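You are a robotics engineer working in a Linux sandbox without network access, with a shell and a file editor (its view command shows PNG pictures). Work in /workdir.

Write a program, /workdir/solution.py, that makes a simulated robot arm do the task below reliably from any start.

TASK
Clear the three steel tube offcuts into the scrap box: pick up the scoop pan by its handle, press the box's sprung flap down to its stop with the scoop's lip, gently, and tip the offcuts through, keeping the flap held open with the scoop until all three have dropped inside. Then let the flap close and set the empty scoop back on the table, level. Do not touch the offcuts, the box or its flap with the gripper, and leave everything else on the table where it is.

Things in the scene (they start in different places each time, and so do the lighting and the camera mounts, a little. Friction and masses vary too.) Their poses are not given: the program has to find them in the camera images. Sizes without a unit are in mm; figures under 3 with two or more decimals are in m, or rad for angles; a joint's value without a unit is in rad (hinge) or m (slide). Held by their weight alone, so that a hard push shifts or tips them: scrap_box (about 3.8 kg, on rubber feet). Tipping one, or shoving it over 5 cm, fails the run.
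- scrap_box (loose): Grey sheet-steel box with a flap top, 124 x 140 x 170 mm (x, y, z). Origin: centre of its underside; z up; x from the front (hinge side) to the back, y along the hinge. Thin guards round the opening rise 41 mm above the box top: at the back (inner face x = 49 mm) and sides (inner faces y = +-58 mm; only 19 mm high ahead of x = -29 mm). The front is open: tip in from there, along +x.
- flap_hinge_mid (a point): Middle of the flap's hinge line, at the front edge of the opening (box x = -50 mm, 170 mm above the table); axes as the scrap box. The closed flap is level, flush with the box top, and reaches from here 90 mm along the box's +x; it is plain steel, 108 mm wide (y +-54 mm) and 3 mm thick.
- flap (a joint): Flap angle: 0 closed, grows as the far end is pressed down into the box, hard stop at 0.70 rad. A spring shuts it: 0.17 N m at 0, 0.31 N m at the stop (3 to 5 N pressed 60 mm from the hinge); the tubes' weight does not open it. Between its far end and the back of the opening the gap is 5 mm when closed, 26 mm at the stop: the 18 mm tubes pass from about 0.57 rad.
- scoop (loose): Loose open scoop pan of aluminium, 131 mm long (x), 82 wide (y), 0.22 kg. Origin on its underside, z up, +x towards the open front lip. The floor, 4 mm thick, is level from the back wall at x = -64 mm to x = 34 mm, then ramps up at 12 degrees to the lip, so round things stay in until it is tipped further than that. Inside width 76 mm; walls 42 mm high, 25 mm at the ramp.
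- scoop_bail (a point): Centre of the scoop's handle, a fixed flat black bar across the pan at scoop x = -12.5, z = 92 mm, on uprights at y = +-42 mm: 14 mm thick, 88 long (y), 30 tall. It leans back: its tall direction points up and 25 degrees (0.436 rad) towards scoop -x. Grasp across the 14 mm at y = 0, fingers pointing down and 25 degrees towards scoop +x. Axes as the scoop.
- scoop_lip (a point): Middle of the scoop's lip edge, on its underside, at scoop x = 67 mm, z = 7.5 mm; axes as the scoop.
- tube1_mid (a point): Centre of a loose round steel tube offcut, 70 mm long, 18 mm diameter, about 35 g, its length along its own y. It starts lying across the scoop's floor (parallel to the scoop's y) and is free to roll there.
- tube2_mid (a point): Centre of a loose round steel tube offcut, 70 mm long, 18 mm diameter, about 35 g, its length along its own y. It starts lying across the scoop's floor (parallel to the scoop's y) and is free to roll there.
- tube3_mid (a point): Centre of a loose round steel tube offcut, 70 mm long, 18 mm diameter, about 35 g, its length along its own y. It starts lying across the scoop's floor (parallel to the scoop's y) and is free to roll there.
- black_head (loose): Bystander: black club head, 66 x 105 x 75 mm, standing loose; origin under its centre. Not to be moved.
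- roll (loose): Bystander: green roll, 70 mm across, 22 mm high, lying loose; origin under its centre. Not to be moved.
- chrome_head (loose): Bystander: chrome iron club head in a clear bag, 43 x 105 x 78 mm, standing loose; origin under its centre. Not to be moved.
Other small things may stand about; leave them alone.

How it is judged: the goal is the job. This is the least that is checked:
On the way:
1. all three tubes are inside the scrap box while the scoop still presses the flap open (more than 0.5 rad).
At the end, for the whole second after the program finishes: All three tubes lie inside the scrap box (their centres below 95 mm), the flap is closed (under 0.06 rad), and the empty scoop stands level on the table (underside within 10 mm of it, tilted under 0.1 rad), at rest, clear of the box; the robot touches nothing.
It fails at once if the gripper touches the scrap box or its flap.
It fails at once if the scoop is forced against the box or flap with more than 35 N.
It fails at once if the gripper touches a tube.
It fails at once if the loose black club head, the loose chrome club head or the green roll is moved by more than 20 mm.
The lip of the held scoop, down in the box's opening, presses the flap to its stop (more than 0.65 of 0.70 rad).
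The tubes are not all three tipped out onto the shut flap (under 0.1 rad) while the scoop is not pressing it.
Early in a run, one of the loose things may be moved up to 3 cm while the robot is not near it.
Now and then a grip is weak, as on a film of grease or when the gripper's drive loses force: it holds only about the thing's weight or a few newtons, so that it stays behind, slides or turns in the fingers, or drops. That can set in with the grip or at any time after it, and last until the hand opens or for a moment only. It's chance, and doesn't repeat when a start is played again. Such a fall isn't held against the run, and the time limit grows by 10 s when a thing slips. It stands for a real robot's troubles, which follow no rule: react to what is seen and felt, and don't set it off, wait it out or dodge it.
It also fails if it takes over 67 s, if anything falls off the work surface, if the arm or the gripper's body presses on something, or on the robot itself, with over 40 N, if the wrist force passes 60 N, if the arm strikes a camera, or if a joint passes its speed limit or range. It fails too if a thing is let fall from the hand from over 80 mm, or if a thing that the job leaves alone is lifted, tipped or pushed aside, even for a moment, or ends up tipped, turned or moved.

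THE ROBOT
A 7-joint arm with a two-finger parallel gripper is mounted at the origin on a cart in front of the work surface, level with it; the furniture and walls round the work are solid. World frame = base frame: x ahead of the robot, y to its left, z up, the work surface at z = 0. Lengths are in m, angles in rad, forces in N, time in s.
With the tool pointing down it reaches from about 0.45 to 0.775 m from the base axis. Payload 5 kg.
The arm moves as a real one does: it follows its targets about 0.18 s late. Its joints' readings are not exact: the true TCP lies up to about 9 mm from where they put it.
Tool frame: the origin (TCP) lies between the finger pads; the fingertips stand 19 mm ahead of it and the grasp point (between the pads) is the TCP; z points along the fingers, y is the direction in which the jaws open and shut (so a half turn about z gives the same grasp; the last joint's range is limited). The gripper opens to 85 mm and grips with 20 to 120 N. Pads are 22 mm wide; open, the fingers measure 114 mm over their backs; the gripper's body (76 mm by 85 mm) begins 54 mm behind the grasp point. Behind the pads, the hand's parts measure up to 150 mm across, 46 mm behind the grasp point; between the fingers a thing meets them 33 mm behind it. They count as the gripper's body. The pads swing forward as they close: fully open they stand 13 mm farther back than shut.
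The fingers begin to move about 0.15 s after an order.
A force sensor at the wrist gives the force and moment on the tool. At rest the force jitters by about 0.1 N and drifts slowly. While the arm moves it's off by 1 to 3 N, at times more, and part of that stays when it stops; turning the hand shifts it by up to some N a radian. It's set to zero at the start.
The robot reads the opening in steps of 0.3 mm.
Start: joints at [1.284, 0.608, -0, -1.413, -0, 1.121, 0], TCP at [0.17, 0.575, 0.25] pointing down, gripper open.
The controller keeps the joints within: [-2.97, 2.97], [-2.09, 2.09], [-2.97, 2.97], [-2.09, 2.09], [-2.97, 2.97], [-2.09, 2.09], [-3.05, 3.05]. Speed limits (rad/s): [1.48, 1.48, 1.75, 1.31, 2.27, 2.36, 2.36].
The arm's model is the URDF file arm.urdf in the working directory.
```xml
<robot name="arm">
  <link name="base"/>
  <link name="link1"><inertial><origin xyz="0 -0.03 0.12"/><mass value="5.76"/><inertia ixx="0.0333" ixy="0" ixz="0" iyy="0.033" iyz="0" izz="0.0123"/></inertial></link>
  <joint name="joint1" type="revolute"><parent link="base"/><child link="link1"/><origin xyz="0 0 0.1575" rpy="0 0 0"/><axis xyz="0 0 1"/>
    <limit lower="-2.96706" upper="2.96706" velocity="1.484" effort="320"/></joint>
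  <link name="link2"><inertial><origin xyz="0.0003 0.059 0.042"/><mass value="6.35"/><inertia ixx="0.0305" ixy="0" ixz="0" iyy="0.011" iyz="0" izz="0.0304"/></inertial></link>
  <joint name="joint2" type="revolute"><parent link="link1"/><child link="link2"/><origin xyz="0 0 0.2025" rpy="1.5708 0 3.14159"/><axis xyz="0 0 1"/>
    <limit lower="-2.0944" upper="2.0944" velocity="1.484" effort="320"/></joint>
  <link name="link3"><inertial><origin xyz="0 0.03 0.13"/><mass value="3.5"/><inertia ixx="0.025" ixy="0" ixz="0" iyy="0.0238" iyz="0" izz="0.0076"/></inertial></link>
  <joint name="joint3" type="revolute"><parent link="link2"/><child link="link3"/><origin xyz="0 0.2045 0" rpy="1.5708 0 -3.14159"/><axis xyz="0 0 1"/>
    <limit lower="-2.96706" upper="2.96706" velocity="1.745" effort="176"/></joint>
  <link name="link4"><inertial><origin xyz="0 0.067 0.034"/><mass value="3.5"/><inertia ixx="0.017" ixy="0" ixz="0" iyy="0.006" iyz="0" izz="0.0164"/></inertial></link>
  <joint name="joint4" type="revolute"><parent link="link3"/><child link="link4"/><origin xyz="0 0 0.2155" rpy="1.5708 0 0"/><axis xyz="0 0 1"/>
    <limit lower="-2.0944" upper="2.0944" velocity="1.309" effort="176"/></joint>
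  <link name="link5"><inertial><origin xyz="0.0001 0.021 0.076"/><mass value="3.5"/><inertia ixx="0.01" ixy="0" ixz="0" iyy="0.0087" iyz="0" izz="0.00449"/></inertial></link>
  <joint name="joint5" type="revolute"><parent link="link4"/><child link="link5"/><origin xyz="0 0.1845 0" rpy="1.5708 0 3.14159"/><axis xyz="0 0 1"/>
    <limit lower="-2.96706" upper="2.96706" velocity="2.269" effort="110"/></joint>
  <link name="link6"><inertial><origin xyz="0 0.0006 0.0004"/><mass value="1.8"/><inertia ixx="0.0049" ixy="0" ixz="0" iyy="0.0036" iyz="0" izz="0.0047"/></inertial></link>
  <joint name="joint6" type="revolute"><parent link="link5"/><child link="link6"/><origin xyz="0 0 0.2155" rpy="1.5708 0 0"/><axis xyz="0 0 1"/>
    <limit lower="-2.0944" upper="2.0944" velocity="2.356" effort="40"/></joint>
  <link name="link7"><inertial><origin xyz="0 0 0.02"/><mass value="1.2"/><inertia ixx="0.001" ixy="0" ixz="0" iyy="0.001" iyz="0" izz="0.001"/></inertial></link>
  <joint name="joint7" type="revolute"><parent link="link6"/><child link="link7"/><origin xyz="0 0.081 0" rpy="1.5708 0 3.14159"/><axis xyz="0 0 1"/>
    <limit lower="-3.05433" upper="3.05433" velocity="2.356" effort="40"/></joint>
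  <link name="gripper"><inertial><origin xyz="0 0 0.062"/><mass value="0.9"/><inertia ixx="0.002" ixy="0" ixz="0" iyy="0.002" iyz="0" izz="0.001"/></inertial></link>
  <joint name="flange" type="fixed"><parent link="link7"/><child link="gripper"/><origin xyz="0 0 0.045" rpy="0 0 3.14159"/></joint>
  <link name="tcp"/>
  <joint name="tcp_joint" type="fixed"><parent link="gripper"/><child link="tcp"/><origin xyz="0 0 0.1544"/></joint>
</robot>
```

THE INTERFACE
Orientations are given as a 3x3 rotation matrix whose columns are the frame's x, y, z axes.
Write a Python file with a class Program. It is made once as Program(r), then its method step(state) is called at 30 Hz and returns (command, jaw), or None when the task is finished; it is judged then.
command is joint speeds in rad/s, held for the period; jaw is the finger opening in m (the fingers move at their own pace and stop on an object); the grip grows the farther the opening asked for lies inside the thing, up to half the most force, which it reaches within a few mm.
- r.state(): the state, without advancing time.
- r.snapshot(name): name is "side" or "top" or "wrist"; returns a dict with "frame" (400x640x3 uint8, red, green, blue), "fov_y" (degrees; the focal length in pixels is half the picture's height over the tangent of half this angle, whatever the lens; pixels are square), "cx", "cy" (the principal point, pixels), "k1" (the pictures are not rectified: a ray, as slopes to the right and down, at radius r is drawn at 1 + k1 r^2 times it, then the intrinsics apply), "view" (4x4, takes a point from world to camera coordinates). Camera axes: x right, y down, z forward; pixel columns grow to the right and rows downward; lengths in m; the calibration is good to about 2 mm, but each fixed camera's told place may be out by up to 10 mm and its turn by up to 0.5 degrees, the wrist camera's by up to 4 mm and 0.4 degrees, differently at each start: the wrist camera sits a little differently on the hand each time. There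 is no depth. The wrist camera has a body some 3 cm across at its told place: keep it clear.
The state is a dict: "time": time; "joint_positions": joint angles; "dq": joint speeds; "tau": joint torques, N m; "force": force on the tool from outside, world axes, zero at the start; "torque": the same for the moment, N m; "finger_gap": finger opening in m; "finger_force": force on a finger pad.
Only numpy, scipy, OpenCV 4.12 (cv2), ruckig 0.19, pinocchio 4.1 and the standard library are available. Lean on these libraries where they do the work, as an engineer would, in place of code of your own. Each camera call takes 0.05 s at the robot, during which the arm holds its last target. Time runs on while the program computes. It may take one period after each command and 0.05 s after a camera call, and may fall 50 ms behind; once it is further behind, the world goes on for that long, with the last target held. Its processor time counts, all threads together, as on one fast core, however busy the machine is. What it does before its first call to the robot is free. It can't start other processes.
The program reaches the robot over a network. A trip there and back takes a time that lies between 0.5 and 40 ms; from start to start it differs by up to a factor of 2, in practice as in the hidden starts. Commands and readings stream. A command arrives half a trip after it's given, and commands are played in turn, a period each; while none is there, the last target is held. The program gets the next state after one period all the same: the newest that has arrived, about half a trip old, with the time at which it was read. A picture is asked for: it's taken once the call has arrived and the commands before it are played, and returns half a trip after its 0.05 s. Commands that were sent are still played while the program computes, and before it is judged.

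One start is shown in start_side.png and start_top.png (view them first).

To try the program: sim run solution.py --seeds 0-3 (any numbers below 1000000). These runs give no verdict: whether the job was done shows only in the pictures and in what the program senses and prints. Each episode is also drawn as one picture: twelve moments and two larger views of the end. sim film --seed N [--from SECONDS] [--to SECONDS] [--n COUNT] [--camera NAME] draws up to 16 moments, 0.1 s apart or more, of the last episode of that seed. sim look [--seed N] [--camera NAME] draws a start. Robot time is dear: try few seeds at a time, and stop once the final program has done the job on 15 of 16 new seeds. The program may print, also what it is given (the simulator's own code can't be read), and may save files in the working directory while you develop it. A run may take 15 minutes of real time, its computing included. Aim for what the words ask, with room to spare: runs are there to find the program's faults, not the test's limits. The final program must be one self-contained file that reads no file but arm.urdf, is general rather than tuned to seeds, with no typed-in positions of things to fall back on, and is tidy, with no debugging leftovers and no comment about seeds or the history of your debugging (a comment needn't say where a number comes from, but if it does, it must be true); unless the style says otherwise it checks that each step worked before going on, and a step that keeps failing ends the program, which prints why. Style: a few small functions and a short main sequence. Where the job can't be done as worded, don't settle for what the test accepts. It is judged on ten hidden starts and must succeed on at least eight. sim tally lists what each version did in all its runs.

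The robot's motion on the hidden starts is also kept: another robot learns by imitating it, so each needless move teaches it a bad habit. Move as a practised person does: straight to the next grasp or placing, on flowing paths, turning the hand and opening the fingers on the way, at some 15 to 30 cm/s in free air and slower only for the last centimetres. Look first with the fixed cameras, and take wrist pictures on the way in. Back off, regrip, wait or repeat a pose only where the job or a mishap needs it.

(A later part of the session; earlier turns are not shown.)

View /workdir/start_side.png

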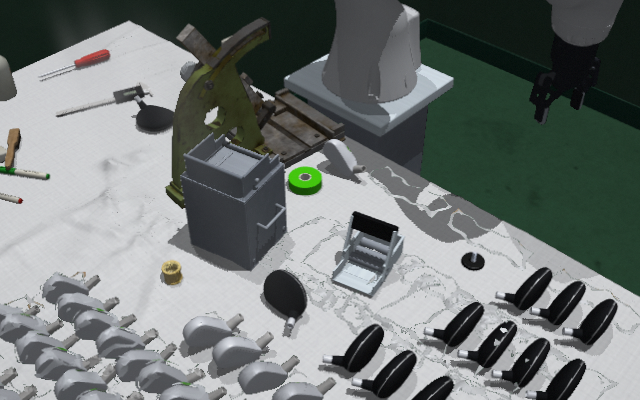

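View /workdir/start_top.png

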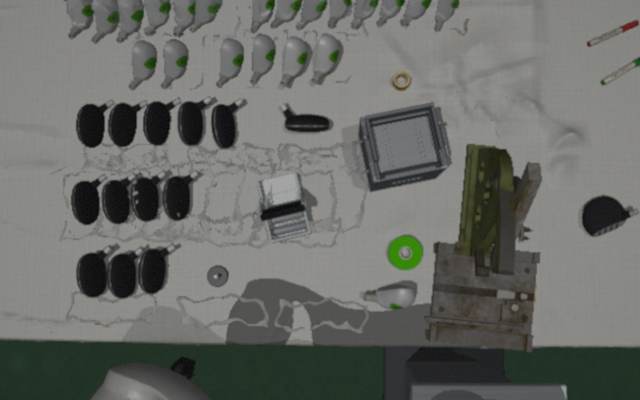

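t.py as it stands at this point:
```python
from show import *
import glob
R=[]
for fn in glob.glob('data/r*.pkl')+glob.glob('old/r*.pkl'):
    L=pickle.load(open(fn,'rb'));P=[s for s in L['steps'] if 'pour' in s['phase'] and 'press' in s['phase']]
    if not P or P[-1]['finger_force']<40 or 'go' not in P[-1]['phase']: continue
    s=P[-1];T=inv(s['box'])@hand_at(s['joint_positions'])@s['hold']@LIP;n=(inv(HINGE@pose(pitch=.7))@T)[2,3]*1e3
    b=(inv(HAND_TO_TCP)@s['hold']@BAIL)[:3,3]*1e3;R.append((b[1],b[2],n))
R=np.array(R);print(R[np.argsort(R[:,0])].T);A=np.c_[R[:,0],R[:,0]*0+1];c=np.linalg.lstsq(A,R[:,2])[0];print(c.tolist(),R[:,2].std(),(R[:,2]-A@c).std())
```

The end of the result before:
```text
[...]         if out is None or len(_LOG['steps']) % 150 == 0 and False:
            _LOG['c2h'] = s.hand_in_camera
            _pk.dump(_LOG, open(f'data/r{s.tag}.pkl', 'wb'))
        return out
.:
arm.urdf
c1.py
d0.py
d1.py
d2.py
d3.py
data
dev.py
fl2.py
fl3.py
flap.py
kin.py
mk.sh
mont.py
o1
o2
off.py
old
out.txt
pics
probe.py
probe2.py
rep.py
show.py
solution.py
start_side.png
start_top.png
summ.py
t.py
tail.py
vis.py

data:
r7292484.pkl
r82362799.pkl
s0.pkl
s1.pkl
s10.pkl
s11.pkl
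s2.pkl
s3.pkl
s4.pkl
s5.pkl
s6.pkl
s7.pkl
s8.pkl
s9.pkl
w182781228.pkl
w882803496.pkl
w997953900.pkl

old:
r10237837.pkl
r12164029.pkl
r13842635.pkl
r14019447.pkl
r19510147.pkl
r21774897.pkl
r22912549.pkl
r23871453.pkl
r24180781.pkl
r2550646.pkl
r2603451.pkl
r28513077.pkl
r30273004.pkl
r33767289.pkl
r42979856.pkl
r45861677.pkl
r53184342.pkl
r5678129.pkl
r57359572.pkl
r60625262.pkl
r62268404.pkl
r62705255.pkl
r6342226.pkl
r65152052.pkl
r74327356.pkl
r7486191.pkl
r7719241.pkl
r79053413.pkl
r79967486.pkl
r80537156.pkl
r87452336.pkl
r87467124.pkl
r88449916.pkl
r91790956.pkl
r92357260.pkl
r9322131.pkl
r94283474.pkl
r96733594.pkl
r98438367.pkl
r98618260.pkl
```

```bash
cd /workdir && sed -n 294,373p solution.py; cat summ.py show.py off.py rep.py; sim tally
```

```text
        upright_elbow = -.01 * q * np.eye(7)[2]
        bounds = np.maximum(-JOINT_LIMIT - q, -.2), np.minimum(JOINT_LIMIT - q, .2)
        q = q + lsq_linear(np.r_[J, .002 * np.eye(7)], np.r_[error, .002 * upright_elbow], bounds, "bvls").x
    return q


def reaches(hand, q):
    """Whether the hand can get to a pose from q without the elbow locking straight."""
    q = joints_for(hand, q, rounds=16)
    return norm(hand_at(q) - hand) < 2e-3 and q[3] < -.25


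def pour_path(s, tilt):
    """The lip in the box frame as the scoop rolls over the hinge, from nose up (s = 0) to `tilt` (s = 1).

    The scoop's floor stays a small gap above the hinge and its front reaches well over the flap, so the
    flap is pressed before the tubes roll out. The path ends where the flap should meet its stop.
    """
    reach = .044 - .02 * s      # of the ramp's foot past the hinge
    slope = np.tan(tilt - FLAP_STOP)
    last_gap = max(.024 * slope, (.024 + LIP[0, 3] - RAMP[0, 3]) * slope - LIP[2, 3])
    gap = .005 + .004 * (1 - s) ** 6 + (last_gap - .005) * s ** 2
    return HINGE @ pose(pitch=s * tilt - (1 - s) * NOSE_UP) @ pose(reach - RAMP[0, 3], 0, gap) @ LIP


def steepest_tilt(box, hold, q):
    """The steepest last tilt within reach. From 52 degrees on, only the lip touches the open flap."""
    for tilt in np.radians(np.arange(55, 43, -1)):
        if reaches(box @ pour_path(1, tilt) @ inv(hold @ LIP), q):
            return tilt
    raise Failure("the scrap box is too far away to tip the scoop into")


# ---------------------------------------------------------------- the job


class Program:
    def __init__(self, r):
        self.r, self.state = r, r.state()
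        self.q, self.speeds, self.jaw = self.state["joint_positions"].copy(), np.zeros(7), OPEN
        self.hand_in_camera = r.snapshot("wrist")["view"] @ hand_at(self.q)
        self.camera_shift = pose()  # of the wrist camera from its told place, in the hand frame
        self.hold = RIGHT_HOLD      # the scoop in the hand frame
        self.first_hold = None      # the hold as grasped; set only while a slip calls for a regrip
        self.holding = self.hold_in_doubt = self.emptied = False
        self.weak_steps = 0
        self.lip_at_start = self.lip()
        self.script = self.main()

    def step(self, state):
        self.state = state
        try:
            return next(self.script, None)
        except Failure as why:
            print("Stopped:", why)
            return None

    def main(self):
        self.survey()
        mishaps = []
        while True:
            try:
                if mishaps:
                    yield from self.recover()
                if not self.emptied:
                    yield from self.pick_up()
                    yield from self.carry()
                    yield from self.pour()
                    yield from self.put_down(margin=.004)
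                    yield from self.withdraw()
                    require(self.look_at_scoop(), "the scoop is not seen standing on the table")
                self.emptied = self.flap_is_clear()
                require(self.emptied, "the flap is not shut and clear")
                return
            except Mishap as what:
                print(f"At {self.state['time']:.1f} s: {what}")
                mishaps.append(str(what))
                if mishaps.count(str(what)) >= TRIES or self.state["time"] > LAST_RETRY:
                    raise Failure(f"no more tries: {what}")

from show import *
def summary(tag):
    L=pickle.load(open(f'data/r{tag}.pkl','rb'));S=L['steps'];print('==',tag)
    last=None;row=[]
    for s in S:
        ph=s['phase'].replace('/glide','').replace('/follow','')
        if ph!=last: row.append(f"{ph}@{s['time']:.1f}");last=ph
    print('  ',' '.join(row))
    t0=None;w=[]
    for s in S:
        if s['jaw']>0: t0=None;continue
        t0=t0 or s['time']
        if s['time']-t0>.55 and s['finger_force']<40: w.append((s['time'],s['finger_force'],s['finger_gap']*1e3))
    if w: w=np.array(w);print('   WEAK',w[0,0].round(2),w[-1,0].round(2),'ff',w[:,1].min().round(1),np.median(w[:,1]).round(1),'gap',w[:,2].min().round(1),w[:,2].max().round(1))
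    P=[s for s in S if 'pour' in s['phase'] and 'press' in s['phase']]
    if P:
        s=P[-1];T=inv(s['box'])@hand_at(s['joint_positions'])@s['hold']@LIP;n=(inv(HINGE@pose(pitch=.7))@T)[:3,3]*1e3
        print('   stop: lip on flap',n,'tilt',mm(T)[4].round(),'press s',round(len(P)/30,2),'Fmax',max(norm(s['force']) for s in S if 'pour' in s['phase']).round(1),'box',mm(s['box'])[:4],'cpu',round(max(s['cpu'] for s in S[1:])*1e3))
    return L
if __name__=='__main__':
  for tag in sys.argv[1:]:
    L=summary(tag)
import sys,pickle
from solution import *
np.set_printoptions(precision=1,suppress=True,linewidth=220,floatmode='fixed')
def mm(T): return coords(T)*[1e3,1e3,1e3,57.3,57.3,57.3]
def sheet(L,out,k=1.5,sel=None):
    I=[]
    for i,sh in enumerate(L['shots']):
        if i<3 or (sel and i not in sel): continue
        im=cv2.resize((255*(sh['frame'][...,::-1]/255.)**.7).astype('u1'),None,fx=k,fy=k,interpolation=cv2.INTER_CUBIC)
        for f in L['fits']:
            if f['shot']==i and np.allclose(f['view'],sh['view']):
                pic=Picture(sh,f['screens'][:5] if f['shape']=='scoop' else f['screens']);shape=BOX if f['shape']=='box' else SCOOP
                for p in pic.project(apply(f['T'],pic.visible(shape,f['T'])[0])): cv2.circle(im,tuple(np.round(((p+.5)*k-.5)*8).astype(int).tolist()),8,(0,0,255) if shape is SCOOP else (0,255,0),-1,cv2.LINE_AA,3)
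        im=im[int(30*k):int(370*k),int(140*k):int(520*k)].copy();cv2.putText(im,f"{i} t={sh['t']:.1f}",(5,20),0,.7,(0,255,255),2);I.append(im)
    n=int(2000/I[0].shape[1]);I+=[0*I[0]]*(-len(I)%n)
    cv2.imwrite(out,np.vstack([np.hstack(I[i:i+n]) for i in range(0,len(I),n)]))
def fits(L):
    for f in L['fits']:
        sh=L['shots'][f['shot']]
        if f['shot']>2: print(f['shot'],round(sh['t'],1),sh['name'],f['shape'],mm(f['T']),round(f['score'],2),mm(inv(RIGHT_HOLD)@inv(L['c2h'])@f['view']@f['T']) if f['shape']=='scoop' and sh['name']=='wrist' else '')
def steps(L,t0,t1,n):
    for s in L['steps'][::n]:
        if t0<=s['time']<=t1:
            h=hand_at(s['joint_positions']);print(f"{s['time']:.2f} {s['phase'][-22:]:22}",mm(inv(s['box'])@h@s['hold']@LIP),'F',s['force'],'M',s['torque']*100,f"gap {s['finger_gap']*1e3:.1f} ff {s['finger_force']:.0f} cpu {s['cpu']*1e3:.0f}")
if __name__=='__main__':
    L=pickle.load(open(f'data/r{sys.argv[1]}.pkl','rb'));fits(L);sheet(L,f'pics/{sys.argv[5] if len(sys.argv)>5 else "a"}.png')
    if len(sys.argv)>2: steps(L,float(sys.argv[2]),float(sys.argv[3]),int(sys.argv[4]))
# kinematic dry run against stored pictures: joint speeds, clearances
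from solution import *
import solution as S, sys
np.set_printoptions(precision=3,suppress=True,linewidth=200)
Q0=np.array([1.284, 0.608, -0, -1.413, -0, 1.121, 0])
class R:
    def snapshot(s,n): return dict(view=np.eye(4))
    def state(s): return dict(joint_positions=Q0,force=np.zeros(3),finger_force=60,finger_gap=.014,time=0)
def dist(points,blocks):
    out=9
    for B in blocks:
        h=norm(B[:3,:3],axis=0);l=(points-B[:3,3])@(B[:3,:3]/h);out=min(out,norm(np.maximum(abs(l)-h,0),axis=1).min())
    return out
GUARD=np.array([*BOX.blocks[2:],block((-62,62),(56,70),(0,170)),block((-62,62),(-70,-56),(0,170)),block((-62,-50),(-70,70),(0,170)),block((45,62),(-70,70),(0,170)),block((-35,35),(70,95),(95,125))])
def safe(g):
    try: yield from g
    except Mishap: pass
S.Program.press=lambda s,*a:iter(())
rng=np.random.default_rng(0)
for k in range(14):
    p=Program(R());p.scoop=pose(rng.uniform(.42,.56),rng.uniform(.365,.45),0,rng.uniform(-.42,.42));p.box=pose(rng.uniform(.54,.66),rng.uniform(.12,.23),0,rng.uniform(-.3,.3))
    if k==0:p.scoop=pose(.55,.365,0,-.4);p.box=pose(.57,.22,0,.3)
    if k==1:p.scoop=pose(.42,.37,0,.42);p.box=pose(.54,.13,0,.2)
    if k==2:p.box=pose(.655,.21,0,.3)
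    p.look_at_scoop=p.look_at_hold=p.look_at_box=p.look_at_flap=lambda *a:None;p.seen=True
    S.search=lambda *a:(None,0);S.Picture=lambda *a:None;p.r.snapshot=lambda n:None
    print(coords(p.scoop)[[0,1,3]],coords(p.box)[[0,1,3]])
    for name in('pick_up','carry','pour','put_down'):
        V=[];H=[];Q=[]
        for v,j in safe(getattr(p,name)(*[.004]*(name=='put_down'))): V.append(v);H.append(hand_at(p.q));Q.append(p.q)
        H=np.array(H);sp=norm(np.diff(H[:,:3,3],axis=0),axis=1)*30
        c=[dist(apply(inv(p.box)@h@p.hold,SCOOP.points),GUARD) for h in H]
        cg=[dist(apply(inv(p.box)@h@p.hold,SCOOP.points),GUARD[[0,1,2,3,4,9]]) for h in H]
        print(f'   {name:9} t={len(V)/30:.1f} vmax={sp.max():.2f} len={sp.sum()/30:.2f} jv={(abs(np.array(V))/MODEL.velocityLimit).max():.2f} lim={(JOINT_LIMIT-abs(np.array(Q))).min():.2f} clr={min(c)*1e3:.0f} guard={min(cg)*1e3:.0f} zmax={H[:,2,3].max():.3f}',p.q,np.degrees(coords(H[-1])[4]).round())
from show import *
import glob,time
rng=np.random.default_rng(0);E=[];EB=[];EA=[];N=[]
for fn in sorted(glob.glob('data/r*.pkl')):
    L=pickle.load(open(fn,'rb'));hold=RIGHT_HOLD;row=[];rb=[];ra=[]
    for f in L['fits']:
        sh=L['shots'][f['shot']]
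        st=[s for s in L['steps'] if s['time']<=sh['t']+.001]
        if sh['name']!='wrist' or not st: continue
        hand=inv(sh['view'])@L['c2h'];tcp=hand@HAND_TO_TCP
        if f['shape']=='scoop' and st[-1]['jaw']>0:
            if f['score']<.3: continue
            pic=Picture(sh,f['screens'][:5]);d=rng.uniform(-1,1,2)*.04
            t=time.process_time();T,sc=search(SCOOP,pose(*d)@f['T']@pose(yaw=rng.uniform(-.12,.12)),pic,level(.048,.2),UPRIGHT);e=mm(inv(f['T'])@T);EA.append((0,norm(e[:3]),norm(e[3:]),sc,time.process_time()-t));continue
        if f['shape']=='scoop':
            pic=Picture(sh,f['screens'][:5]);T0,sc=search(SCOOP,hand@hold,pic,IN_FINGERS,LOOSE,tcp)
            if st[-1]['finger_force']<1: N.append(sc);continue
            hold=inv(hand)@T0;row.append((*mm(inv(RIGHT_HOLD)@hold),sc*100))
        for k in range(3):
          if f['shape']=='scoop':
            d=pose(*(rng.uniform(-1,1,6)*[.006,0,.018,0,.22,.04]*(k>0)))
            t=time.process_time();T,sc=search(SCOOP,tcp@d@inv(tcp)@T0,pic,IN_FINGERS,LOOSE,tcp);e=mm(inv(T0)@T);E.append((k,norm(e[:3]),norm(e[3:]),sc,time.process_time()-t))
          else:
            pic=Picture(sh,f['screens']);d=rng.uniform(-1,1,2)*.012*k
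            t=time.process_time();T,sc=search(BOX,pose(*d)@f['T']@pose(yaw=.03),pic,level(.051,.1),UPRIGHT);e=mm(inv(f['T'])@T);EB.append((k,norm(e[:3]),norm(e[3:]),sc,time.process_time()-t))
    row=np.array(row);print(fn,np.median(row,0),np.ptp(row,axis=0),row[:,6].min().round())
np.set_printoptions(precision=3);print('empty hand',np.array(N))
for X in(np.array(E),np.array(EB),np.array(EA)):
    for k in set(X[:,0]): print(k,np.percentile(X[X[:,0]==k,1:],[0,50,90,100],axis=0).T.ravel())
    print(len(X),X[X[:,1]>5])
for i in range(12):
    d=pickle.load(open(f'data/s{i}.pkl','rb'));top,side=Picture(d['top']),Picture(d['side']);o=[]
    for sh,lk in((SCOOP,BAIL_TOP),(BOX,BOX_TOP)):
        r=[]
        for g in candidates(top,*lk):
            A,a=search(sh,g,top,level(.021,.15),ON_TABLE);B,b=search(sh,A,side,level(.03,0),ON_TABLE);r.append(((a+b)/2,*coords(A)[[0,1,3]]))
        r.sort(reverse=True);o+=[*r[0],r[1][0]]
    print(np.array(o))
versions 1-11: 30 runs
version 12, d0.py: 1 runs, on seeds 10; peak wrist force 26 N, highest fall 104 mm, largest shift of a thing to be left alone 0 mm
version 13, dev.py: 12 runs, on seeds 100-111; peak wrist force 11 N, highest fall 120 mm, largest shift of a thing to be left alone 0 mm
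version 14, d1.py: 3 runs, on seeds 102-103,111; peak wrist force 10 N, highest fall 109 mm, largest shift of a thing to be left alone 0 mm
version 15, d0.py: 1 runs, on seeds 111; peak wrist force 9 N, highest fall 112 mm, largest shift of a thing to be left alone 0 mm
version 16, d1.py: 3 runs, on seeds 109-111; peak wrist force 8 N, highest fall 135 mm, largest shift of a thing to be left alone 1 mm
version 17, d0.py: 1 runs, on seeds 111; peak wrist force 10 N, highest fall 98 mm, largest shift of a thing to be left alone 0 mm
version 18, d1.py: 1 runs, on seeds 13; peak wrist force 10 N, highest fall 122 mm, largest shift of a thing to be left alone 0 mm
version 19, d2.py: 1 runs, on seeds 15; peak wrist force 12 N, highest fall 107 mm, largest shift of a thing to be left alone 0 mm
version 20, d3.py: 1 runs, on seeds 110; peak wrist force 10 N, highest fall 142 mm, largest shift of a thing to be left alone 0 mm
version 21, d0.py: 3 runs, on seeds 15,2001,2006; peak wrist force 12 N, highest fall 119 mm, largest shift of a thing to be left alone 0 mm
version 22, d1.py: 1 runs, on seeds 107; peak wrist force 10 N, highest fall 121 mm, largest shift of a thing to be left alone 0 mm
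version 23, solution.py as it stands: 16 runs, on seeds 2000-2015; peak wrist force 36 N, highest fall 120 mm, largest shift of a thing to be left alone 0 mm
```

```bash
cd /workdir && cat > t.py <<'E'
from show import *
import glob,time
def starts():
    for i in range(12):
        d=pickle.load(open(f'data/s{i}.pkl','rb'));yield f's{i}',d['top'],d['side']
    for fn in sorted(glob.glob('data/r*.pkl')+glob.glob('old/r*.pkl')):
        L=pickle.load(open(fn,'rb'));g={s['name']:s for s in L['shots'][:3]}
        if 'top' in g and 'side' in g: yield fn,g['top'],g['side']
if __name__=='__main__':
  for n,t,s in starts():
    top,side=Picture(t),Picture(s);o=[]
    for sh,lk,turns in((SCOOP,BAIL_TOP,(0,np.pi)),(BOX,BOX_TOP,(0,np.pi/2,-np.pi/2))):
        r=[];t0=time.process_time()
        for k,g in enumerate(candidates(top,*lk,count=10 if sh is SCOOP else 4)):
          for tu in turns:
            A,a=search(sh,g@pose(yaw=tu),top,level(.021,.15),ON_TABLE);B,b=search(sh,A,side,level(.03,0),ON_TABLE);r.append(((a+b)/2,k,a,b,*coords(A)[[0,1,3]]))
        r.sort(reverse=True);far=[x for x in r if norm(np.subtract(x[4:6],r[0][4:6]))>.06]
        o.append(f"k={r[0][1]} s={r[0][0]:.2f} top={r[0][2]:.2f} 2nd={r[1][0]:.2f} far={far[0][0]:.2f} fartop={max(x[2] for x in far):.2f} at {np.round(r[0][4:],2).tolist()} t={time.process_time()-t0:.2f}")
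    print(n[-12:],*o,sep=' | ')
E
python t.py
```

```bash
cd /workdir && cat > t2.py <<'E'
from show import *
import glob
for fn in sorted(glob.glob('data/r*.pkl')+glob.glob('old/r*.pkl')):
    L=pickle.load(open(fn,'rb'));B=[f for f in L['fits'] if f['shape']=='box' and f['shot']>2]
    W=[f for f in B if L['shots'][f['shot']]['name']=='wrist'];Sd=[f for f in B if L['shots'][f['shot']]['name']=='side']
    if not W or not Sd: continue
    ref=W[min(1,len(W)-1)]['T'];b0=L['steps'][0]['box'];s0=L['steps'][0]['scoop']
    P=[s for s in L['steps'] if s['phase'].startswith('carry')]
    e=(P[0]['scoop']-s0)[:2,3]*1e3
    print(fn[-12:],'survey',(b0-ref)[:2,3]*1e3,'side',(Sd[0]['T']-ref)[:2,3]*1e3,'scoop survey err',-e,'w1',(W[0]['T']-ref)[:3,3]*1e3,[round(float(w['score']),2) for w in W[:2]])
E
python t2.py; python show.py 82362799 4 7.5 3
```

```text
s0 | k=0 s=0.63 top=0.61 2nd=0.46 far=0.36 fartop=0.39 at [0.46, 0.42, -0.01] t=0.45 | k=0 s=0.75 top=0.78 2nd=0.53 far=0.30 fartop=0.28 at [0.59, 0.21, 0.26] t=0.36
s1 | k=0 s=0.59 top=0.63 2nd=0.45 far=0.45 fartop=0.44 at [0.51, 0.42, -0.26] t=0.45 | k=0 s=0.71 top=0.73 2nd=0.61 far=0.29 fartop=0.31 at [0.59, 0.15, -0.17] t=0.36
s2 | k=0 s=0.63 top=0.56 2nd=0.44 far=0.44 fartop=0.39 at [0.45, 0.39, -0.16] t=0.43 | k=0 s=0.73 top=0.80 2nd=0.50 far=0.26 fartop=0.27 at [0.57, 0.14, 0.08] t=0.35
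s3 | k=0 s=0.61 top=0.61 2nd=0.48 far=0.32 fartop=0.42 at [0.53, 0.43, 0.25] t=0.45 | k=0 s=0.70 top=0.70 2nd=0.55 far=0.32 fartop=0.33 at [0.61, 0.15, -0.22] t=0.36
s4 | k=0 s=0.58 top=0.54 2nd=0.42 far=0.42 fartop=0.41 at [0.49, 0.4, -0.17] t=0.45 | k=0 s=0.72 top=0.73 2nd=0.61 far=0.29 fartop=0.27 at [0.62, 0.17, -0.19] t=0.37
s5 | k=0 s=0.61 top=0.50 2nd=0.44 far=0.34 fartop=0.44 at [0.45, 0.4, -0.27] t=0.45 | k=0 s=0.76 top=0.77 2nd=0.53 far=0.24 fartop=0.28 at [0.61, 0.19, -0.09] t=0.37
s6 | k=1 s=0.55 top=0.48 2nd=0.44 far=0.43 fartop=0.44 at [0.54, 0.41, -0.03] t=0.45 | k=0 s=0.73 top=0.75 2nd=0.51 far=0.24 fartop=0.27 at [0.6, 0.15, -0.03] t=0.36
s7 | k=0 s=0.59 top=0.49 2nd=0.51 far=0.31 fartop=0.37 at [0.47, 0.43, 0.34] t=0.43 | k=0 s=0.74 top=0.75 2nd=0.54 far=0.25 fartop=0.29 at [0.61, 0.19, -0.1] t=0.34
s8 | k=0 s=0.61 top=0.57 2nd=0.39 far=0.32 fartop=0.36 at [0.53, 0.39, -0.03] t=0.47 | k=0 s=0.72 top=0.79 2nd=0.52 far=0.25 fartop=0.29 at [0.58, 0.19, 0.18] t=0.37
s9 | k=0 s=0.56 top=0.47 2nd=0.39 far=0.33 fartop=0.38 at [0.49, 0.39, 0.35] t=0.44 | k=0 s=0.71 top=0.76 2nd=0.49 far=0.24 fartop=0.28 at [0.63, 0.15, -0.15] t=0.35
s10 | k=0 s=0.62 top=0.54 2nd=0.47 far=0.35 fartop=0.46 at [0.52, 0.44, 0.4] t=0.47 | k=0 s=0.77 top=0.81 2nd=0.56 far=0.24 fartop=0.35 at [0.63, 0.15, 0.17] t=0.37
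s11 | k=0 s=0.53 top=0.59 2nd=0.40 far=0.39 fartop=0.50 at [0.44, 0.43, -0.18] t=0.47 | k=0 s=0.66 top=0.69 2nd=0.51 far=0.24 fartop=0.28 at [0.56, 0.16, -0.2] t=0.39
r7292484.pkl | k=6 s=0.61 top=0.55 2nd=0.48 far=0.35 fartop=0.44 at [0.48, 0.44, 0.05] t=0.46 | k=0 s=0.75 top=0.78 2nd=0.62 far=0.29 fartop=0.31 at [0.63, 0.17, -0.05] t=0.38
82362799.pkl | k=0 s=0.59 top=0.51 2nd=0.46 far=0.32 fartop=0.38 at [0.47, 0.4, 0.31] t=0.43 | k=0 s=0.75 top=0.79 2nd=0.52 far=0.26 fartop=0.28 at [0.59, 0.16, 0.27] t=0.38
10237837.pkl | k=0 s=0.56 top=0.55 2nd=0.42 far=0.42 fartop=0.48 at [0.45, 0.43, 0.28] t=0.47 | k=0 s=0.65 top=0.69 2nd=0.53 far=0.27 fartop=0.27 at [0.61, 0.17, 0.03] t=0.37
12164029.pkl | k=0 s=0.61 top=0.53 2nd=0.41 far=0.37 fartop=0.44 at [0.48, 0.4, -0.21] t=0.47 | k=0 s=0.74 top=0.73 2nd=0.54 far=0.30 fartop=0.28 at [0.58, 0.2, -0.14] t=0.37
13842635.pkl | k=0 s=0.61 top=0.61 2nd=0.48 far=0.32 fartop=0.42 at [0.53, 0.43, 0.25] t=0.47 | k=0 s=0.70 top=0.70 2nd=0.55 far=0.32 fartop=0.33 at [0.61, 0.15, -0.22] t=0.37
14019447.pkl | k=0 s=0.56 top=0.47 2nd=0.39 far=0.35 fartop=0.38 at [0.49, 0.39, 0.35] t=0.42 | k=0 s=0.71 top=0.76 2nd=0.49 far=0.24 fartop=0.28 at [0.63, 0.15, -0.15] t=0.35
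19510147.pkl | k=0 s=0.53 top=0.59 2nd=0.40 far=0.39 fartop=0.50 at [0.44, 0.43, -0.18] t=0.46 | k=0 s=0.66 top=0.69 2nd=0.51 far=0.24 fartop=0.28 at [0.56, 0.16, -0.2] t=0.37
21774897.pkl | k=0 s=0.62 top=0.59 2nd=0.54 far=0.45 fartop=0.38 at [0.46, 0.37, 0.42] t=0.45 | k=0 s=0.73 top=0.73 2nd=0.60 far=0.28 fartop=0.27 at [0.62, 0.17, -0.05] t=0.38
22912549.pkl | k=0 s=0.61 top=0.52 2nd=0.43 far=0.35 fartop=0.40 at [0.47, 0.43, -0.03] t=0.43 | k=0 s=0.78 top=0.81 2nd=0.54 far=0.26 fartop=0.27 at [0.63, 0.15, 0.08] t=0.35
23871453.pkl | k=0 s=0.57 top=0.49 2nd=0.51 far=0.35 fartop=0.43 at [0.52, 0.37, 0.46] t=0.46 | k=0 s=0.64 top=0.67 2nd=0.45 far=0.25 fartop=0.27 at [0.57, 0.13, 0.11] t=0.37
24180781.pkl | k=0 s=0.61 top=0.57 2nd=0.39 far=0.32 fartop=0.36 at [0.53, 0.39, -0.03] t=0.47 | k=0 s=0.72 top=0.79 2nd=0.52 far=0.26 fartop=0.29 at [0.58, 0.19, 0.18] t=0.38
r2550646.pkl | k=0 s=0.59 top=0.46 2nd=0.52 far=0.35 fartop=0.44 at [0.53, 0.4, 0.43] t=0.47 | k=0 s=0.70 top=0.68 2nd=0.51 far=0.27 fartop=0.25 at [0.61, 0.16, -0.2] t=0.36
r2603451.pkl | k=0 s=0.56 top=0.47 2nd=0.39 far=0.35 fartop=0.38 at [0.49, 0.39, 0.35] t=0.43 | k=0 s=0.71 top=0.76 2nd=0.49 far=0.24 fartop=0.28 at [0.63, 0.15, -0.15] t=0.35
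28513077.pkl | k=0 s=0.58 top=0.47 2nd=0.39 far=0.35 fartop=0.38 at [0.5, 0.39, -0.03] t=0.46 | k=0 s=0.75 top=0.76 2nd=0.48 far=0.30 fartop=0.28 at [0.61, 0.19, -0.2] t=0.36
30273004.pkl | k=0 s=0.63 top=0.61 2nd=0.46 far=0.35 fartop=0.39 at [0.46, 0.42, -0.01] t=0.45 | k=0 s=0.75 top=0.78 2nd=0.53 far=0.30 fartop=0.28 at [0.59, 0.21, 0.26] t=0.37
33767289.pkl | k=0 s=0.59 top=0.49 2nd=0.49 far=0.31 fartop=0.37 at [0.47, 0.43, 0.34] t=0.44 | k=0 s=0.74 top=0.75 2nd=0.54 far=0.25 fartop=0.29 at [0.61, 0.19, -0.1] t=0.33
42979856.pkl | k=0 s=0.62 top=0.54 2nd=0.47 far=0.35 fartop=0.46 at [0.52, 0.44, 0.4] t=0.45 | k=0 s=0.77 top=0.81 2nd=0.56 far=0.25 fartop=0.35 at [0.63, 0.15, 0.17] t=0.36
45861677.pkl | k=0 s=0.56 top=0.55 2nd=0.42 far=0.42 fartop=0.48 at [0.45, 0.43, 0.28] t=0.47 | k=0 s=0.65 top=0.69 2nd=0.53 far=0.27 fartop=0.27 at [0.61, 0.17, 0.03] t=0.38
53184342.pkl | k=0 s=0.60 top=0.50 2nd=0.44 far=0.33 fartop=0.46 at [0.49, 0.37, 0.08] t=0.47 | k=0 s=0.74 top=0.77 2nd=0.56 far=0.24 fartop=0.28 at [0.59, 0.17, -0.05] t=0.39
r5678129.pkl | k=0 s=0.65 top=0.58 2nd=0.53 far=0.38 fartop=0.49 at [0.5, 0.42, 0.26] t=0.44 | k=0 s=0.73 top=0.79 2nd=0.52 far=0.28 fartop=0.31 at [0.62, 0.17, 0.22] t=0.37
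57359572.pkl | k=0 s=0.57 top=0.49 2nd=0.51 far=0.35 fartop=0.43 at [0.52, 0.37, 0.46] t=0.45 | k=0 s=0.64 top=0.67 2nd=0.45 far=0.25 fartop=0.27 at [0.57, 0.13, 0.11] t=0.37
60625262.pkl | k=0 s=0.56 top=0.55 2nd=0.42 far=0.42 fartop=0.48 at [0.45, 0.43, 0.28] t=0.45 | k=0 s=0.65 top=0.69 2nd=0.53 far=0.27 fartop=0.27 at [0.61, 0.17, 0.03] t=0.36
62268404.pkl | k=0 s=0.60 top=0.52 2nd=0.40 far=0.31 fartop=0.34 at [0.52, 0.41, 0.11] t=0.42 | k=0 s=0.68 top=0.71 2nd=0.49 far=0.26 fartop=0.25 at [0.58, 0.18, -0.07] t=0.38
62705255.pkl | k=0 s=0.54 top=0.48 2nd=0.43 far=0.42 fartop=0.36 at [0.51, 0.42, 0.4] t=0.47 | k=2 s=0.63 top=0.64 2nd=0.46 far=0.24 fartop=0.28 at [0.57, 0.19, 0.04] t=0.36
r6342226.pkl | k=0 s=0.64 top=0.58 2nd=0.42 far=0.37 fartop=0.47 at [0.45, 0.44, -0.17] t=0.43 | k=0 s=0.72 top=0.72 2nd=0.54 far=0.31 fartop=0.28 at [0.57, 0.17, 0.04] t=0.36
65152052.pkl | k=0 s=0.57 top=0.49 2nd=0.51 far=0.35 fartop=0.43 at [0.52, 0.37, 0.46] t=0.44 | k=0 s=0.64 top=0.67 2nd=0.45 far=0.25 fartop=0.27 at [0.57, 0.13, 0.11] t=0.37
74327356.pkl | k=0 s=0.63 top=0.56 2nd=0.44 far=0.44 fartop=0.39 at [0.45, 0.39, -0.16] t=0.45 | k=0 s=0.73 top=0.80 2nd=0.50 far=0.25 fartop=0.27 at [0.57, 0.14, 0.08] t=0.38
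r7486191.pkl | k=0 s=0.58 top=0.47 2nd=0.39 far=0.35 fartop=0.38 at [0.5, 0.39, -0.03] t=0.45 | k=0 s=0.75 top=0.76 2nd=0.48 far=0.30 fartop=0.28 at [0.61, 0.19, -0.2] t=0.36
r7719241.pkl | k=0 s=0.60 top=0.48 2nd=0.53 far=0.38 fartop=0.44 at [0.49, 0.37, 0.44] t=0.44 | k=0 s=0.76 top=0.78 2nd=0.54 far=0.29 fartop=0.29 at [0.6, 0.16, 0.15] t=0.36
79053413.pkl | k=1 s=0.56 top=0.48 2nd=0.42 far=0.42 fartop=0.44 at [0.54, 0.41, -0.03] t=0.47 | k=0 s=0.73 top=0.75 2nd=0.51 far=0.24 fartop=0.27 at [0.6, 0.15, -0.03] t=0.35
79967486.pkl | k=0 s=0.58 top=0.54 2nd=0.42 far=0.42 fartop=0.41 at [0.49, 0.4, -0.17] t=0.45 | k=0 s=0.73 top=0.73 2nd=0.61 far=0.27 fartop=0.27 at [0.62, 0.17, -0.19] t=0.37
80537156.pkl | k=0 s=0.59 top=0.63 2nd=0.45 far=0.45 fartop=0.44 at [0.51, 0.42, -0.26] t=0.46 | k=0 s=0.71 top=0.73 2nd=0.61 far=0.29 fartop=0.31 at [0.59, 0.15, -0.17] t=0.36
87452336.pkl | k=0 s=0.60 top=0.48 2nd=0.53 far=0.38 fartop=0.44 at [0.49, 0.37, 0.44] t=0.46 | k=0 s=0.76 top=0.78 2nd=0.54 far=0.29 fartop=0.29 at [0.6, 0.16, 0.15] t=0.37
87467124.pkl | k=0 s=0.58 top=0.53 2nd=0.37 far=0.35 fartop=0.42 at [0.46, 0.44, -0.29] t=0.45 | k=0 s=0.71 top=0.70 2nd=0.50 far=0.30 fartop=0.27 at [0.63, 0.19, -0.09] t=0.36
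88449916.pkl | k=0 s=0.60 top=0.50 2nd=0.41 far=0.33 fartop=0.44 at [0.45, 0.4, -0.27] t=0.46 | k=0 s=0.76 top=0.77 2nd=0.53 far=0.25 fartop=0.28 at [0.61, 0.19, -0.09] t=0.37
91790956.pkl | k=0 s=0.60 top=0.50 2nd=0.44 far=0.33 fartop=0.46 at [0.49, 0.37, 0.08] t=0.46 | k=0 s=0.74 top=0.77 2nd=0.56 far=0.24 fartop=0.28 at [0.59, 0.17, -0.05] t=0.38
92357260.pkl | k=0 s=0.57 top=0.49 2nd=0.51 far=0.35 fartop=0.43 at [0.52, 0.37, 0.46] t=0.44 | k=0 s=0.64 top=0.67 2nd=0.45 far=0.25 fartop=0.27 at [0.57, 0.13, 0.11] t=0.37
r9322131.pkl | k=0 s=0.67 top=0.59 2nd=0.49 far=0.36 fartop=0.41 at [0.49, 0.4, 0.1] t=0.46 | k=0 s=0.73 top=0.74 2nd=0.60 far=0.31 fartop=0.29 at [0.61, 0.21, 0.03] t=0.36
94283474.pkl | k=0 s=0.64 top=0.58 2nd=0.42 far=0.37 fartop=0.47 at [0.45, 0.44, -0.17] t=0.46 | k=0 s=0.72 top=0.72 2nd=0.54 far=0.31 fartop=0.28 at [0.57, 0.17, 0.04] t=0.36
96733594.pkl | k=0 s=0.60 top=0.52 2nd=0.40 far=0.31 fartop=0.34 at [0.52, 0.41, 0.11] t=0.42 | k=0 s=0.68 top=0.71 2nd=0.49 far=0.26 fartop=0.25 at [0.58, 0.18, -0.07] t=0.37
98438367.pkl | k=0 s=0.59 top=0.52 2nd=0.45 far=0.45 fartop=0.38 at [0.47, 0.42, 0.03] t=0.46 | k=0 s=0.72 top=0.75 2nd=0.54 far=0.25 fartop=0.27 at [0.61, 0.18, -0.16] t=0.36
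98618260.pkl | k=0 s=0.58 top=0.53 2nd=0.37 far=0.35 fartop=0.42 at [0.46, 0.44, -0.29] t=0.47 | k=0 s=0.71 top=0.70 2nd=0.50 far=0.30 fartop=0.27 at [0.63, 0.19, -0.09] t=0.39
```

```text
82362799.pkl survey [-19.2   2.8] side [-13.6  19.0] scoop survey err [-15.7  12.0] w1 [-0.1  0.1 -2.7] [0.72, 0.74]
10237837.pkl survey [-35.0  11.1] side [-16.2 -21.3] scoop survey err [-23.2 -11.2] w1 [ 0.7  0.1 -1.3] [0.73, 0.71]
12164029.pkl survey [  7.0 -10.2] side [-5.6 -5.9] scoop survey err [-7.7 -1.0] w1 [  1.9  -0.7 -10.8] [0.76, 0.79]
19510147.pkl survey [ -1.3 -26.7] side [ 1.5 -4.8] scoop survey err [-12.4  -3.5] w1 [ 0.4 -1.2 -2.5] [0.64, 0.71]
21774897.pkl survey [18.9 15.2] side [ 5.0 11.8] scoop survey err [-5.6 -0.6] w1 [ 0.4 -0.2 -1.0] [0.78, 0.75]
22912549.pkl survey [16.5 -2.6] side [-5.7 -4.1] scoop survey err [-6.7 -5.4] w1 [  2.1  -0.7 -11.0] [0.78, 0.77]
23871453.pkl survey [ 21.7 -18.5] side [-0.5 -4.1] scoop survey err [-7.5 -8.8] w1 [ 0.1 -0.0 -2.4] [0.76, 0.69]
24180781.pkl survey [-28.4 -11.2] side [-16.8 -13.3] scoop survey err [-13.6  -9.5] w1 [ 0.4 -0.0 -1.4] [0.68, 0.73]
r2550646.pkl survey [-17.1 -25.3] side [-1.6 -1.1] scoop survey err [-13.6 -10.0] w1 [ 2.7 -2.4 -9.8] [0.74, 0.77]
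r2603451.pkl survey [-12.6  31.3] side [-4.2 15.4] scoop survey err [-10.2   8.7] w1 [ 0.8 -0.6 -1.7] [0.8, 0.71]
28513077.pkl survey [-24.6 -10.2] side [-6.8  7.4] scoop survey err [-8.4  4.4] w1 [-0.4 -0.9 -0.1] [0.7, 0.76]
42979856.pkl survey [-16.9  -0.5] side [ 2.4 12.0] scoop survey err [-2.4  3.8] w1 [ 1.7 -1.5 -2.6] [0.57, 0.55]
45861677.pkl survey [-35.1  11.2] side [-16.3 -21.1] scoop survey err [-23.2 -11.2] w1 [ 0.3  0.1 -1.1] [0.74, 0.74]
53184342.pkl survey [1.7 4.2] side [-8.8 12.7] scoop survey err [-15.2  -5.7] w1 [ 1.3 -0.5 -2.1] [0.7, 0.77]
r5678129.pkl survey [-25.2  12.9] side [1.9 1.4] scoop survey err [-7.1  1.7] w1 [0.3 0.3 0.6] [0.61, 0.69]
57359572.pkl survey [ 22.0 -18.4] side [-0.3 -4.1] scoop survey err [-7.4 -8.8] w1 [-0.3  0.1  1.7] [0.74, 0.7]
60625262.pkl survey [-34.9  11.0] side [-16.1 -21.3] scoop survey err [-23.3 -11.2] w1 [ 0.4  0.1 -1.3] [0.74, 0.71]
62268404.pkl survey [15.8 -4.7] side [-14.7 -20.0] scoop survey err [-8.1 -8.7] w1 [-0.1 -0.1 -0.5] [0.76, 0.76]
62705255.pkl survey [-33.9   4.9] side [-6.7 -1.9] scoop survey err [-9.9 -5.2] w1 [  2.0  -0.8 -10.3] [0.75, 0.72]
r6342226.pkl survey [-1.2 23.0] side [-19.7   3.9] scoop survey err [-15.1   8.8] w1 [-0.1  0.2 -1.6] [0.74, 0.74]
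65152052.pkl survey [ 22.0 -18.4] side [-0.2 -4.1] scoop survey err [-7.6 -8.8] w1 [-0.6  0.1  2.2] [0.76, 0.69]
r7486191.pkl survey [-27.1  -9.6] side [-9.3  7.9] scoop survey err [-8.4  4.4] w1 [-0.4 -0.7 -0.2] [0.68, 0.76]
r7719241.pkl survey [ 7.6 22.5] side [1.4 4.3] scoop survey err [-7.1 -5.8] w1 [ 0.7 -0.3 -4.3] [0.79, 0.81]
87452336.pkl survey [ 6.6 22.2] side [0.4 4.0] scoop survey err [-7.1 -5.9] w1 [ 0.3  0.0 -1.0] [0.77, 0.81]
87467124.pkl survey [-5.1 24.6] side [-21.2  -8.6] scoop survey err [-11.7  -1.6] w1 [-0.1  0.3 -1.1] [0.72, 0.75]
91790956.pkl survey [1.7 4.4] side [-8.9 12.9] scoop survey err [-15.2  -5.7] w1 [-3.6  6.0 -1.0] [0.56, 0.75]
92357260.pkl survey [ 22.3 -18.5] side [ 0.0 -4.2] scoop survey err [-7.5 -8.8] w1 [-0.7  0.2  3.3] [0.75, 0.68]
r9322131.pkl survey [-19.2 -19.4] side [-13.4  -5.4] scoop survey err [-9.5  1.4] w1 [-0.4 -0.1 -0.3] [0.8, 0.81]
94283474.pkl survey [-1.3 23.0] side [-19.9   3.9] scoop survey err [-15.1   8.9] w1 [-0.7  0.3 -0.8] [0.72, 0.74]
96733594.pkl survey [16.0 -4.3] side [-14.6 -19.5] scoop survey err [-8.2 -8.6] w1 [-0.0  0.2 -0.7] [0.76, 0.74]
98438367.pkl survey [ 1.4 14.8] side [-23.0  -4.0] scoop survey err [-23.7  -0.6] w1 [ 0.5 -0.1 -1.5] [0.66, 0.72]
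98618260.pkl survey [-5.5 24.6] side [-21.7  -8.6] scoop survey err [-11.7  -1.7] w1 [-0.4  0.1 -0.5] [0.7, 0.75]
3 1.8 wrist scoop [494.5 394.1  -5.8  18.5  -0.2  -0.0] 0.59 [ 165.9  -73.4 -123.1   10.9   -7.2   -1.5]
4 2.3 wrist scoop [494.2 394.9  -5.4  18.1  -0.3   0.1] 0.64 [ 68.6 -23.7 -97.5   2.4  -2.1  -0.0]
5 2.7 wrist scoop [492.6 395.6  -3.7  17.9  -0.4   0.1] 0.6 [ 26.2  -1.9 -51.6   0.0  -0.6   0.1]
6 3.9 wrist scoop [489.3 394.9   0.2  17.8  -0.4  -0.5] 0.57 [-4.0  0.2  3.6 -0.2 -0.3 -0.5]
7 4.5 wrist scoop [490.6 394.7  32.6  17.6  -0.9  -0.5] 0.57 [-4.6  0.0  3.4 -0.4 -0.0 -0.6]
8 5.4 side box [594.0 172.8  -0.0  14.8  -0.0   0.0] 0.72 
9 6.2 wrist scoop [547.0 190.9 241.4  15.2  -5.9   0.8] 0.63 [-4.2  0.3  2.9 -0.4 -0.2  0.2]
9 6.2 wrist box [607.5 153.8  -2.1  14.3  -0.0  -0.0] 0.72 
10 6.6 wrist scoop [558.1 160.9 215.9  14.8  -5.9   0.4] 0.64 [-4.3  0.5  3.6 -0.3 -0.3  0.1]
10 6.6 wrist box [607.6 153.8   0.7  13.9   0.1   0.1] 0.74 
11 10.6 wrist scoop [558.3 140.3 180.2  13.4  54.7  -0.9] 0.56 [-4.0 -0.6  3.8 -0.6 -0.5 -0.4]
12 13.3 wrist scoop [493.1 387.5 129.4  17.6   0.4  -0.9] 0.66 [-4.5 -0.9  4.0 -0.6 -0.2 -1.3]
13 15.5 wrist scoop [491.6 395.3  -0.3  17.9  -0.3   0.0] 0.62 [ 19.0  -1.1 -48.6  -0.4  -0.5  -1.3]
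14 15.5 top box [597.6 170.0   0.7  15.2  -0.0  -0.0] 0.8 
4.08 carry/glide/follow/go  [ 35.8 259.2   9.3   2.6  -0.4  -0.5] F [2.1 0.3 3.3] M [ 16.4 -56.4  -1.9] gap 13.4 ff 58 cpu 0
4.17 carry/glide/follow/go  [ 35.3 258.9  10.5   2.6  -0.4  -0.5] F [-0.2 -0.4 -4.7] M [-27.0  78.5  -0.4] gap 13.4 ff 58 cpu 0
4.28 carry/glide/follow/go  [ 35.2 258.8  16.0   2.6  -0.5  -0.5] F [-0.1 -0.1 -5.3] M [-26.7  76.8  -0.8] gap 13.4 ff 58 cpu 0
4.38 carry/glide/follow/go  [ 35.1 258.8  26.5   2.6  -0.8  -0.5] F [ 0.4 -0.4 -5.3] M [-28.4  76.3  -1.0] gap 13.4 ff 58 cpu 0
4.47 carry/glide/follow/go  [ 34.7 258.3  41.1   2.4  -0.9  -0.5] F [ 0.7  0.0 -4.9] M [-27.7  76.9   0.3] gap 13.4 ff 58 cpu 31
4.62 carry/glide/follow/go  [ 34.9 257.8  66.4   2.4  -1.5  -0.4] F [ 0.4  0.6 -5.0] M [-26.7  78.2   1.4] gap 13.4 ff 58 cpu 0
4.72 carry/glide/follow/go  [ 34.8 256.8  84.7   2.4  -2.0  -0.4] F [ 0.1  1.1 -4.1] M [-26.2  80.9   0.4] gap 13.4 ff 58 cpu 0
4.83 carry/glide/follow/go  [ 35.0 254.9 107.6   2.4  -2.5  -0.3] F [ 2.1  0.3 -5.0] M [-24.5  80.4   1.5] gap 13.4 ff 58 cpu 0
4.92 carry/glide/follow/go  [ 35.1 251.2 132.5   2.4  -3.1  -0.3] F [-0.1  0.4 -2.7] M [-23.6  81.0   1.7] gap 13.4 ff 58 cpu 0
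5.03 carry/glide/follow/go  [ 35.0 245.1 157.7   2.4  -3.6  -0.2] F [ 1.7 -0.8 -2.8] M [-22.4  81.7   3.4] gap 13.4 ff 58 cpu 0
5.12 carry/glide/follow/go  [ 34.8 236.1 182.0   2.3  -4.1  -0.2] F [ 1.1  0.3 -2.8] M [-20.1  80.8   1.9] gap 13.4 ff 58 cpu 0
5.22 carry/glide/follow/go  [ 34.4 223.9 204.3   2.2  -4.5  -0.1] F [-0.6  1.3 -1.8] M [-23.8  84.5   1.6] gap 13.4 ff 58 cpu 0
5.33 carry/glide/follow/go  [ 33.8 208.3 223.9   2.0  -4.8  -0.1] F [-0.4  0.1 -2.6] M [-23.9  83.5   2.8] gap 13.4 ff 58 cpu 0
5.48 carry/glide/follow/go  [ 22.0 164.4 247.9   2.1  -5.2  -0.1] F [-0.0 -2.5 -1.7] M [-46.6  73.6 -11.5] gap 13.4 ff 58 cpu 0
5.58 carry/glide/follow/go  [ 21.4 149.4 256.5   1.9  -5.3  -0.0] F [-0.9  1.1 -3.2] M [-22.9  91.8   4.1] gap 13.4 ff 58 cpu 0
5.68 carry/glide/follow/go  [ 21.7 131.5 263.4   1.7  -5.4  -0.0] F [-1.4  0.7 -3.1] M [-26.3  87.3   0.8] gap 13.4 ff 58 cpu 0
5.78 carry/glide/follow/go  [ 22.6 111.6 268.1   1.5  -5.5  -0.0] F [ 1.1 -0.3 -3.1] M [-30.9  84.7   1.8] gap 13.4 ff 58 cpu 0
5.88 carry/glide/follow/go  [ 23.4  91.1 270.0   1.2  -5.6  -0.0] F [-0.4 -1.9 -3.3] M [-29.5  83.9  -1.8] gap 13.4 ff 58 cpu 0
5.98 carry/glide/follow/go  [ 24.0  71.5 269.1   0.9  -5.6  -0.0] F [ 0.5 -1.4 -4.0] M [-32.6  84.6  -2.1] gap 13.4 ff 58 cpu 0
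6.08 carry/glide/follow/go  [ 24.4  53.7 265.7   0.7  -5.6   0.0] F [ 1.7 -1.6 -3.6] M [-32.9  84.5  -1.5] gap 13.4 ff 58 cpu 0
6.18 carry/glide/follow/go  [ 24.6  38.4 260.3   0.5  -5.7   0.0] F [ 2.1 -1.0 -3.9] M [-33.7  84.9  -2.4] gap 13.4 ff 58 cpu 0
6.33 carry/glide/follow/go  [ 16.6  43.1 251.7   0.8  -5.9   0.8] F [ 0.2 -1.9 -4.9] M [-41.4  90.5  -6.2] gap 13.4 ff 58 cpu 0
6.43 carry/glide/follow/go  [ 16.8  36.2 246.1   0.7  -5.9   0.8] F [-0.2 -0.5 -3.8] M [-26.4  90.3   2.1] gap 13.4 ff 58 cpu 0
6.53 carry/glide/follow/go  [ 18.0  28.4 239.5   0.6  -5.9   0.6] F [ 0.8  0.9 -3.8] M [-28.6  87.0   2.2] gap 13.4 ff 58 cpu 0
6.63 carry/glide/follow/go  [ 19.5  19.8 229.5   0.9  -5.9   0.4] F [ 0.9  0.2 -2.6] M [-30.5  85.9  -1.2] gap 13.4 ff 58 cpu 49
6.78 carry/glide/follow/go  [ 21.7  10.0 218.5   0.7  -5.8   0.2] F [ 0.7 -1.1 -3.4] M [-29.4  87.0  -2.4] gap 13.4 ff 58 cpu 1
6.88 carry/glide/follow/go  [ 22.8   6.2 212.4   0.6  -5.8   0.1] F [ 1.2 -0.9 -3.9] M [-28.8  87.0  -2.0] gap 13.4 ff 58 cpu 0
6.98 carry/glide/follow/go  [ 23.6   3.5 206.5   0.4  -5.8   0.0] F [ 0.3 -0.6 -3.4] M [-26.3  87.5  -2.0] gap 13.4 ff 58 cpu 0
7.08 carry/glide/follow/go  [ 24.1   1.9 201.5   0.3  -5.7   0.0] F [ 0.5 -0.8 -4.0] M [-26.2  89.1  -0.6] gap 13.4 ff 58 cpu 0
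7.18 carry/glide/follow/go  [ 24.4   1.0 197.6   0.2  -5.7   0.0] F [ 0.9  0.1 -3.9] M [-25.9  90.5  -0.6] gap 13.4 ff 58 cpu 1
7.28 pour/follow/go         [ 24.5   0.5 195.2   0.1  -5.7   0.0] F [ 0.2  0.0 -4.0] M [-24.8  90.1  -0.1] gap 13.4 ff 58 cpu 0
7.38 pour/follow/go         [ 24.5   0.3 194.0   0.1  -5.6   0.0] F [-0.2 -0.4 -4.0] M [-23.6  89.5  -1.7] gap 13.4 ff 58 cpu 0
7.48 pour/follow/go         [ 24.6   0.2 192.8   0.0  -5.1   0.0] F [-0.2  0.0 -4.4] M [-24.9  88.8   0.5] gap 13.4 ff 58 cpu 0
```

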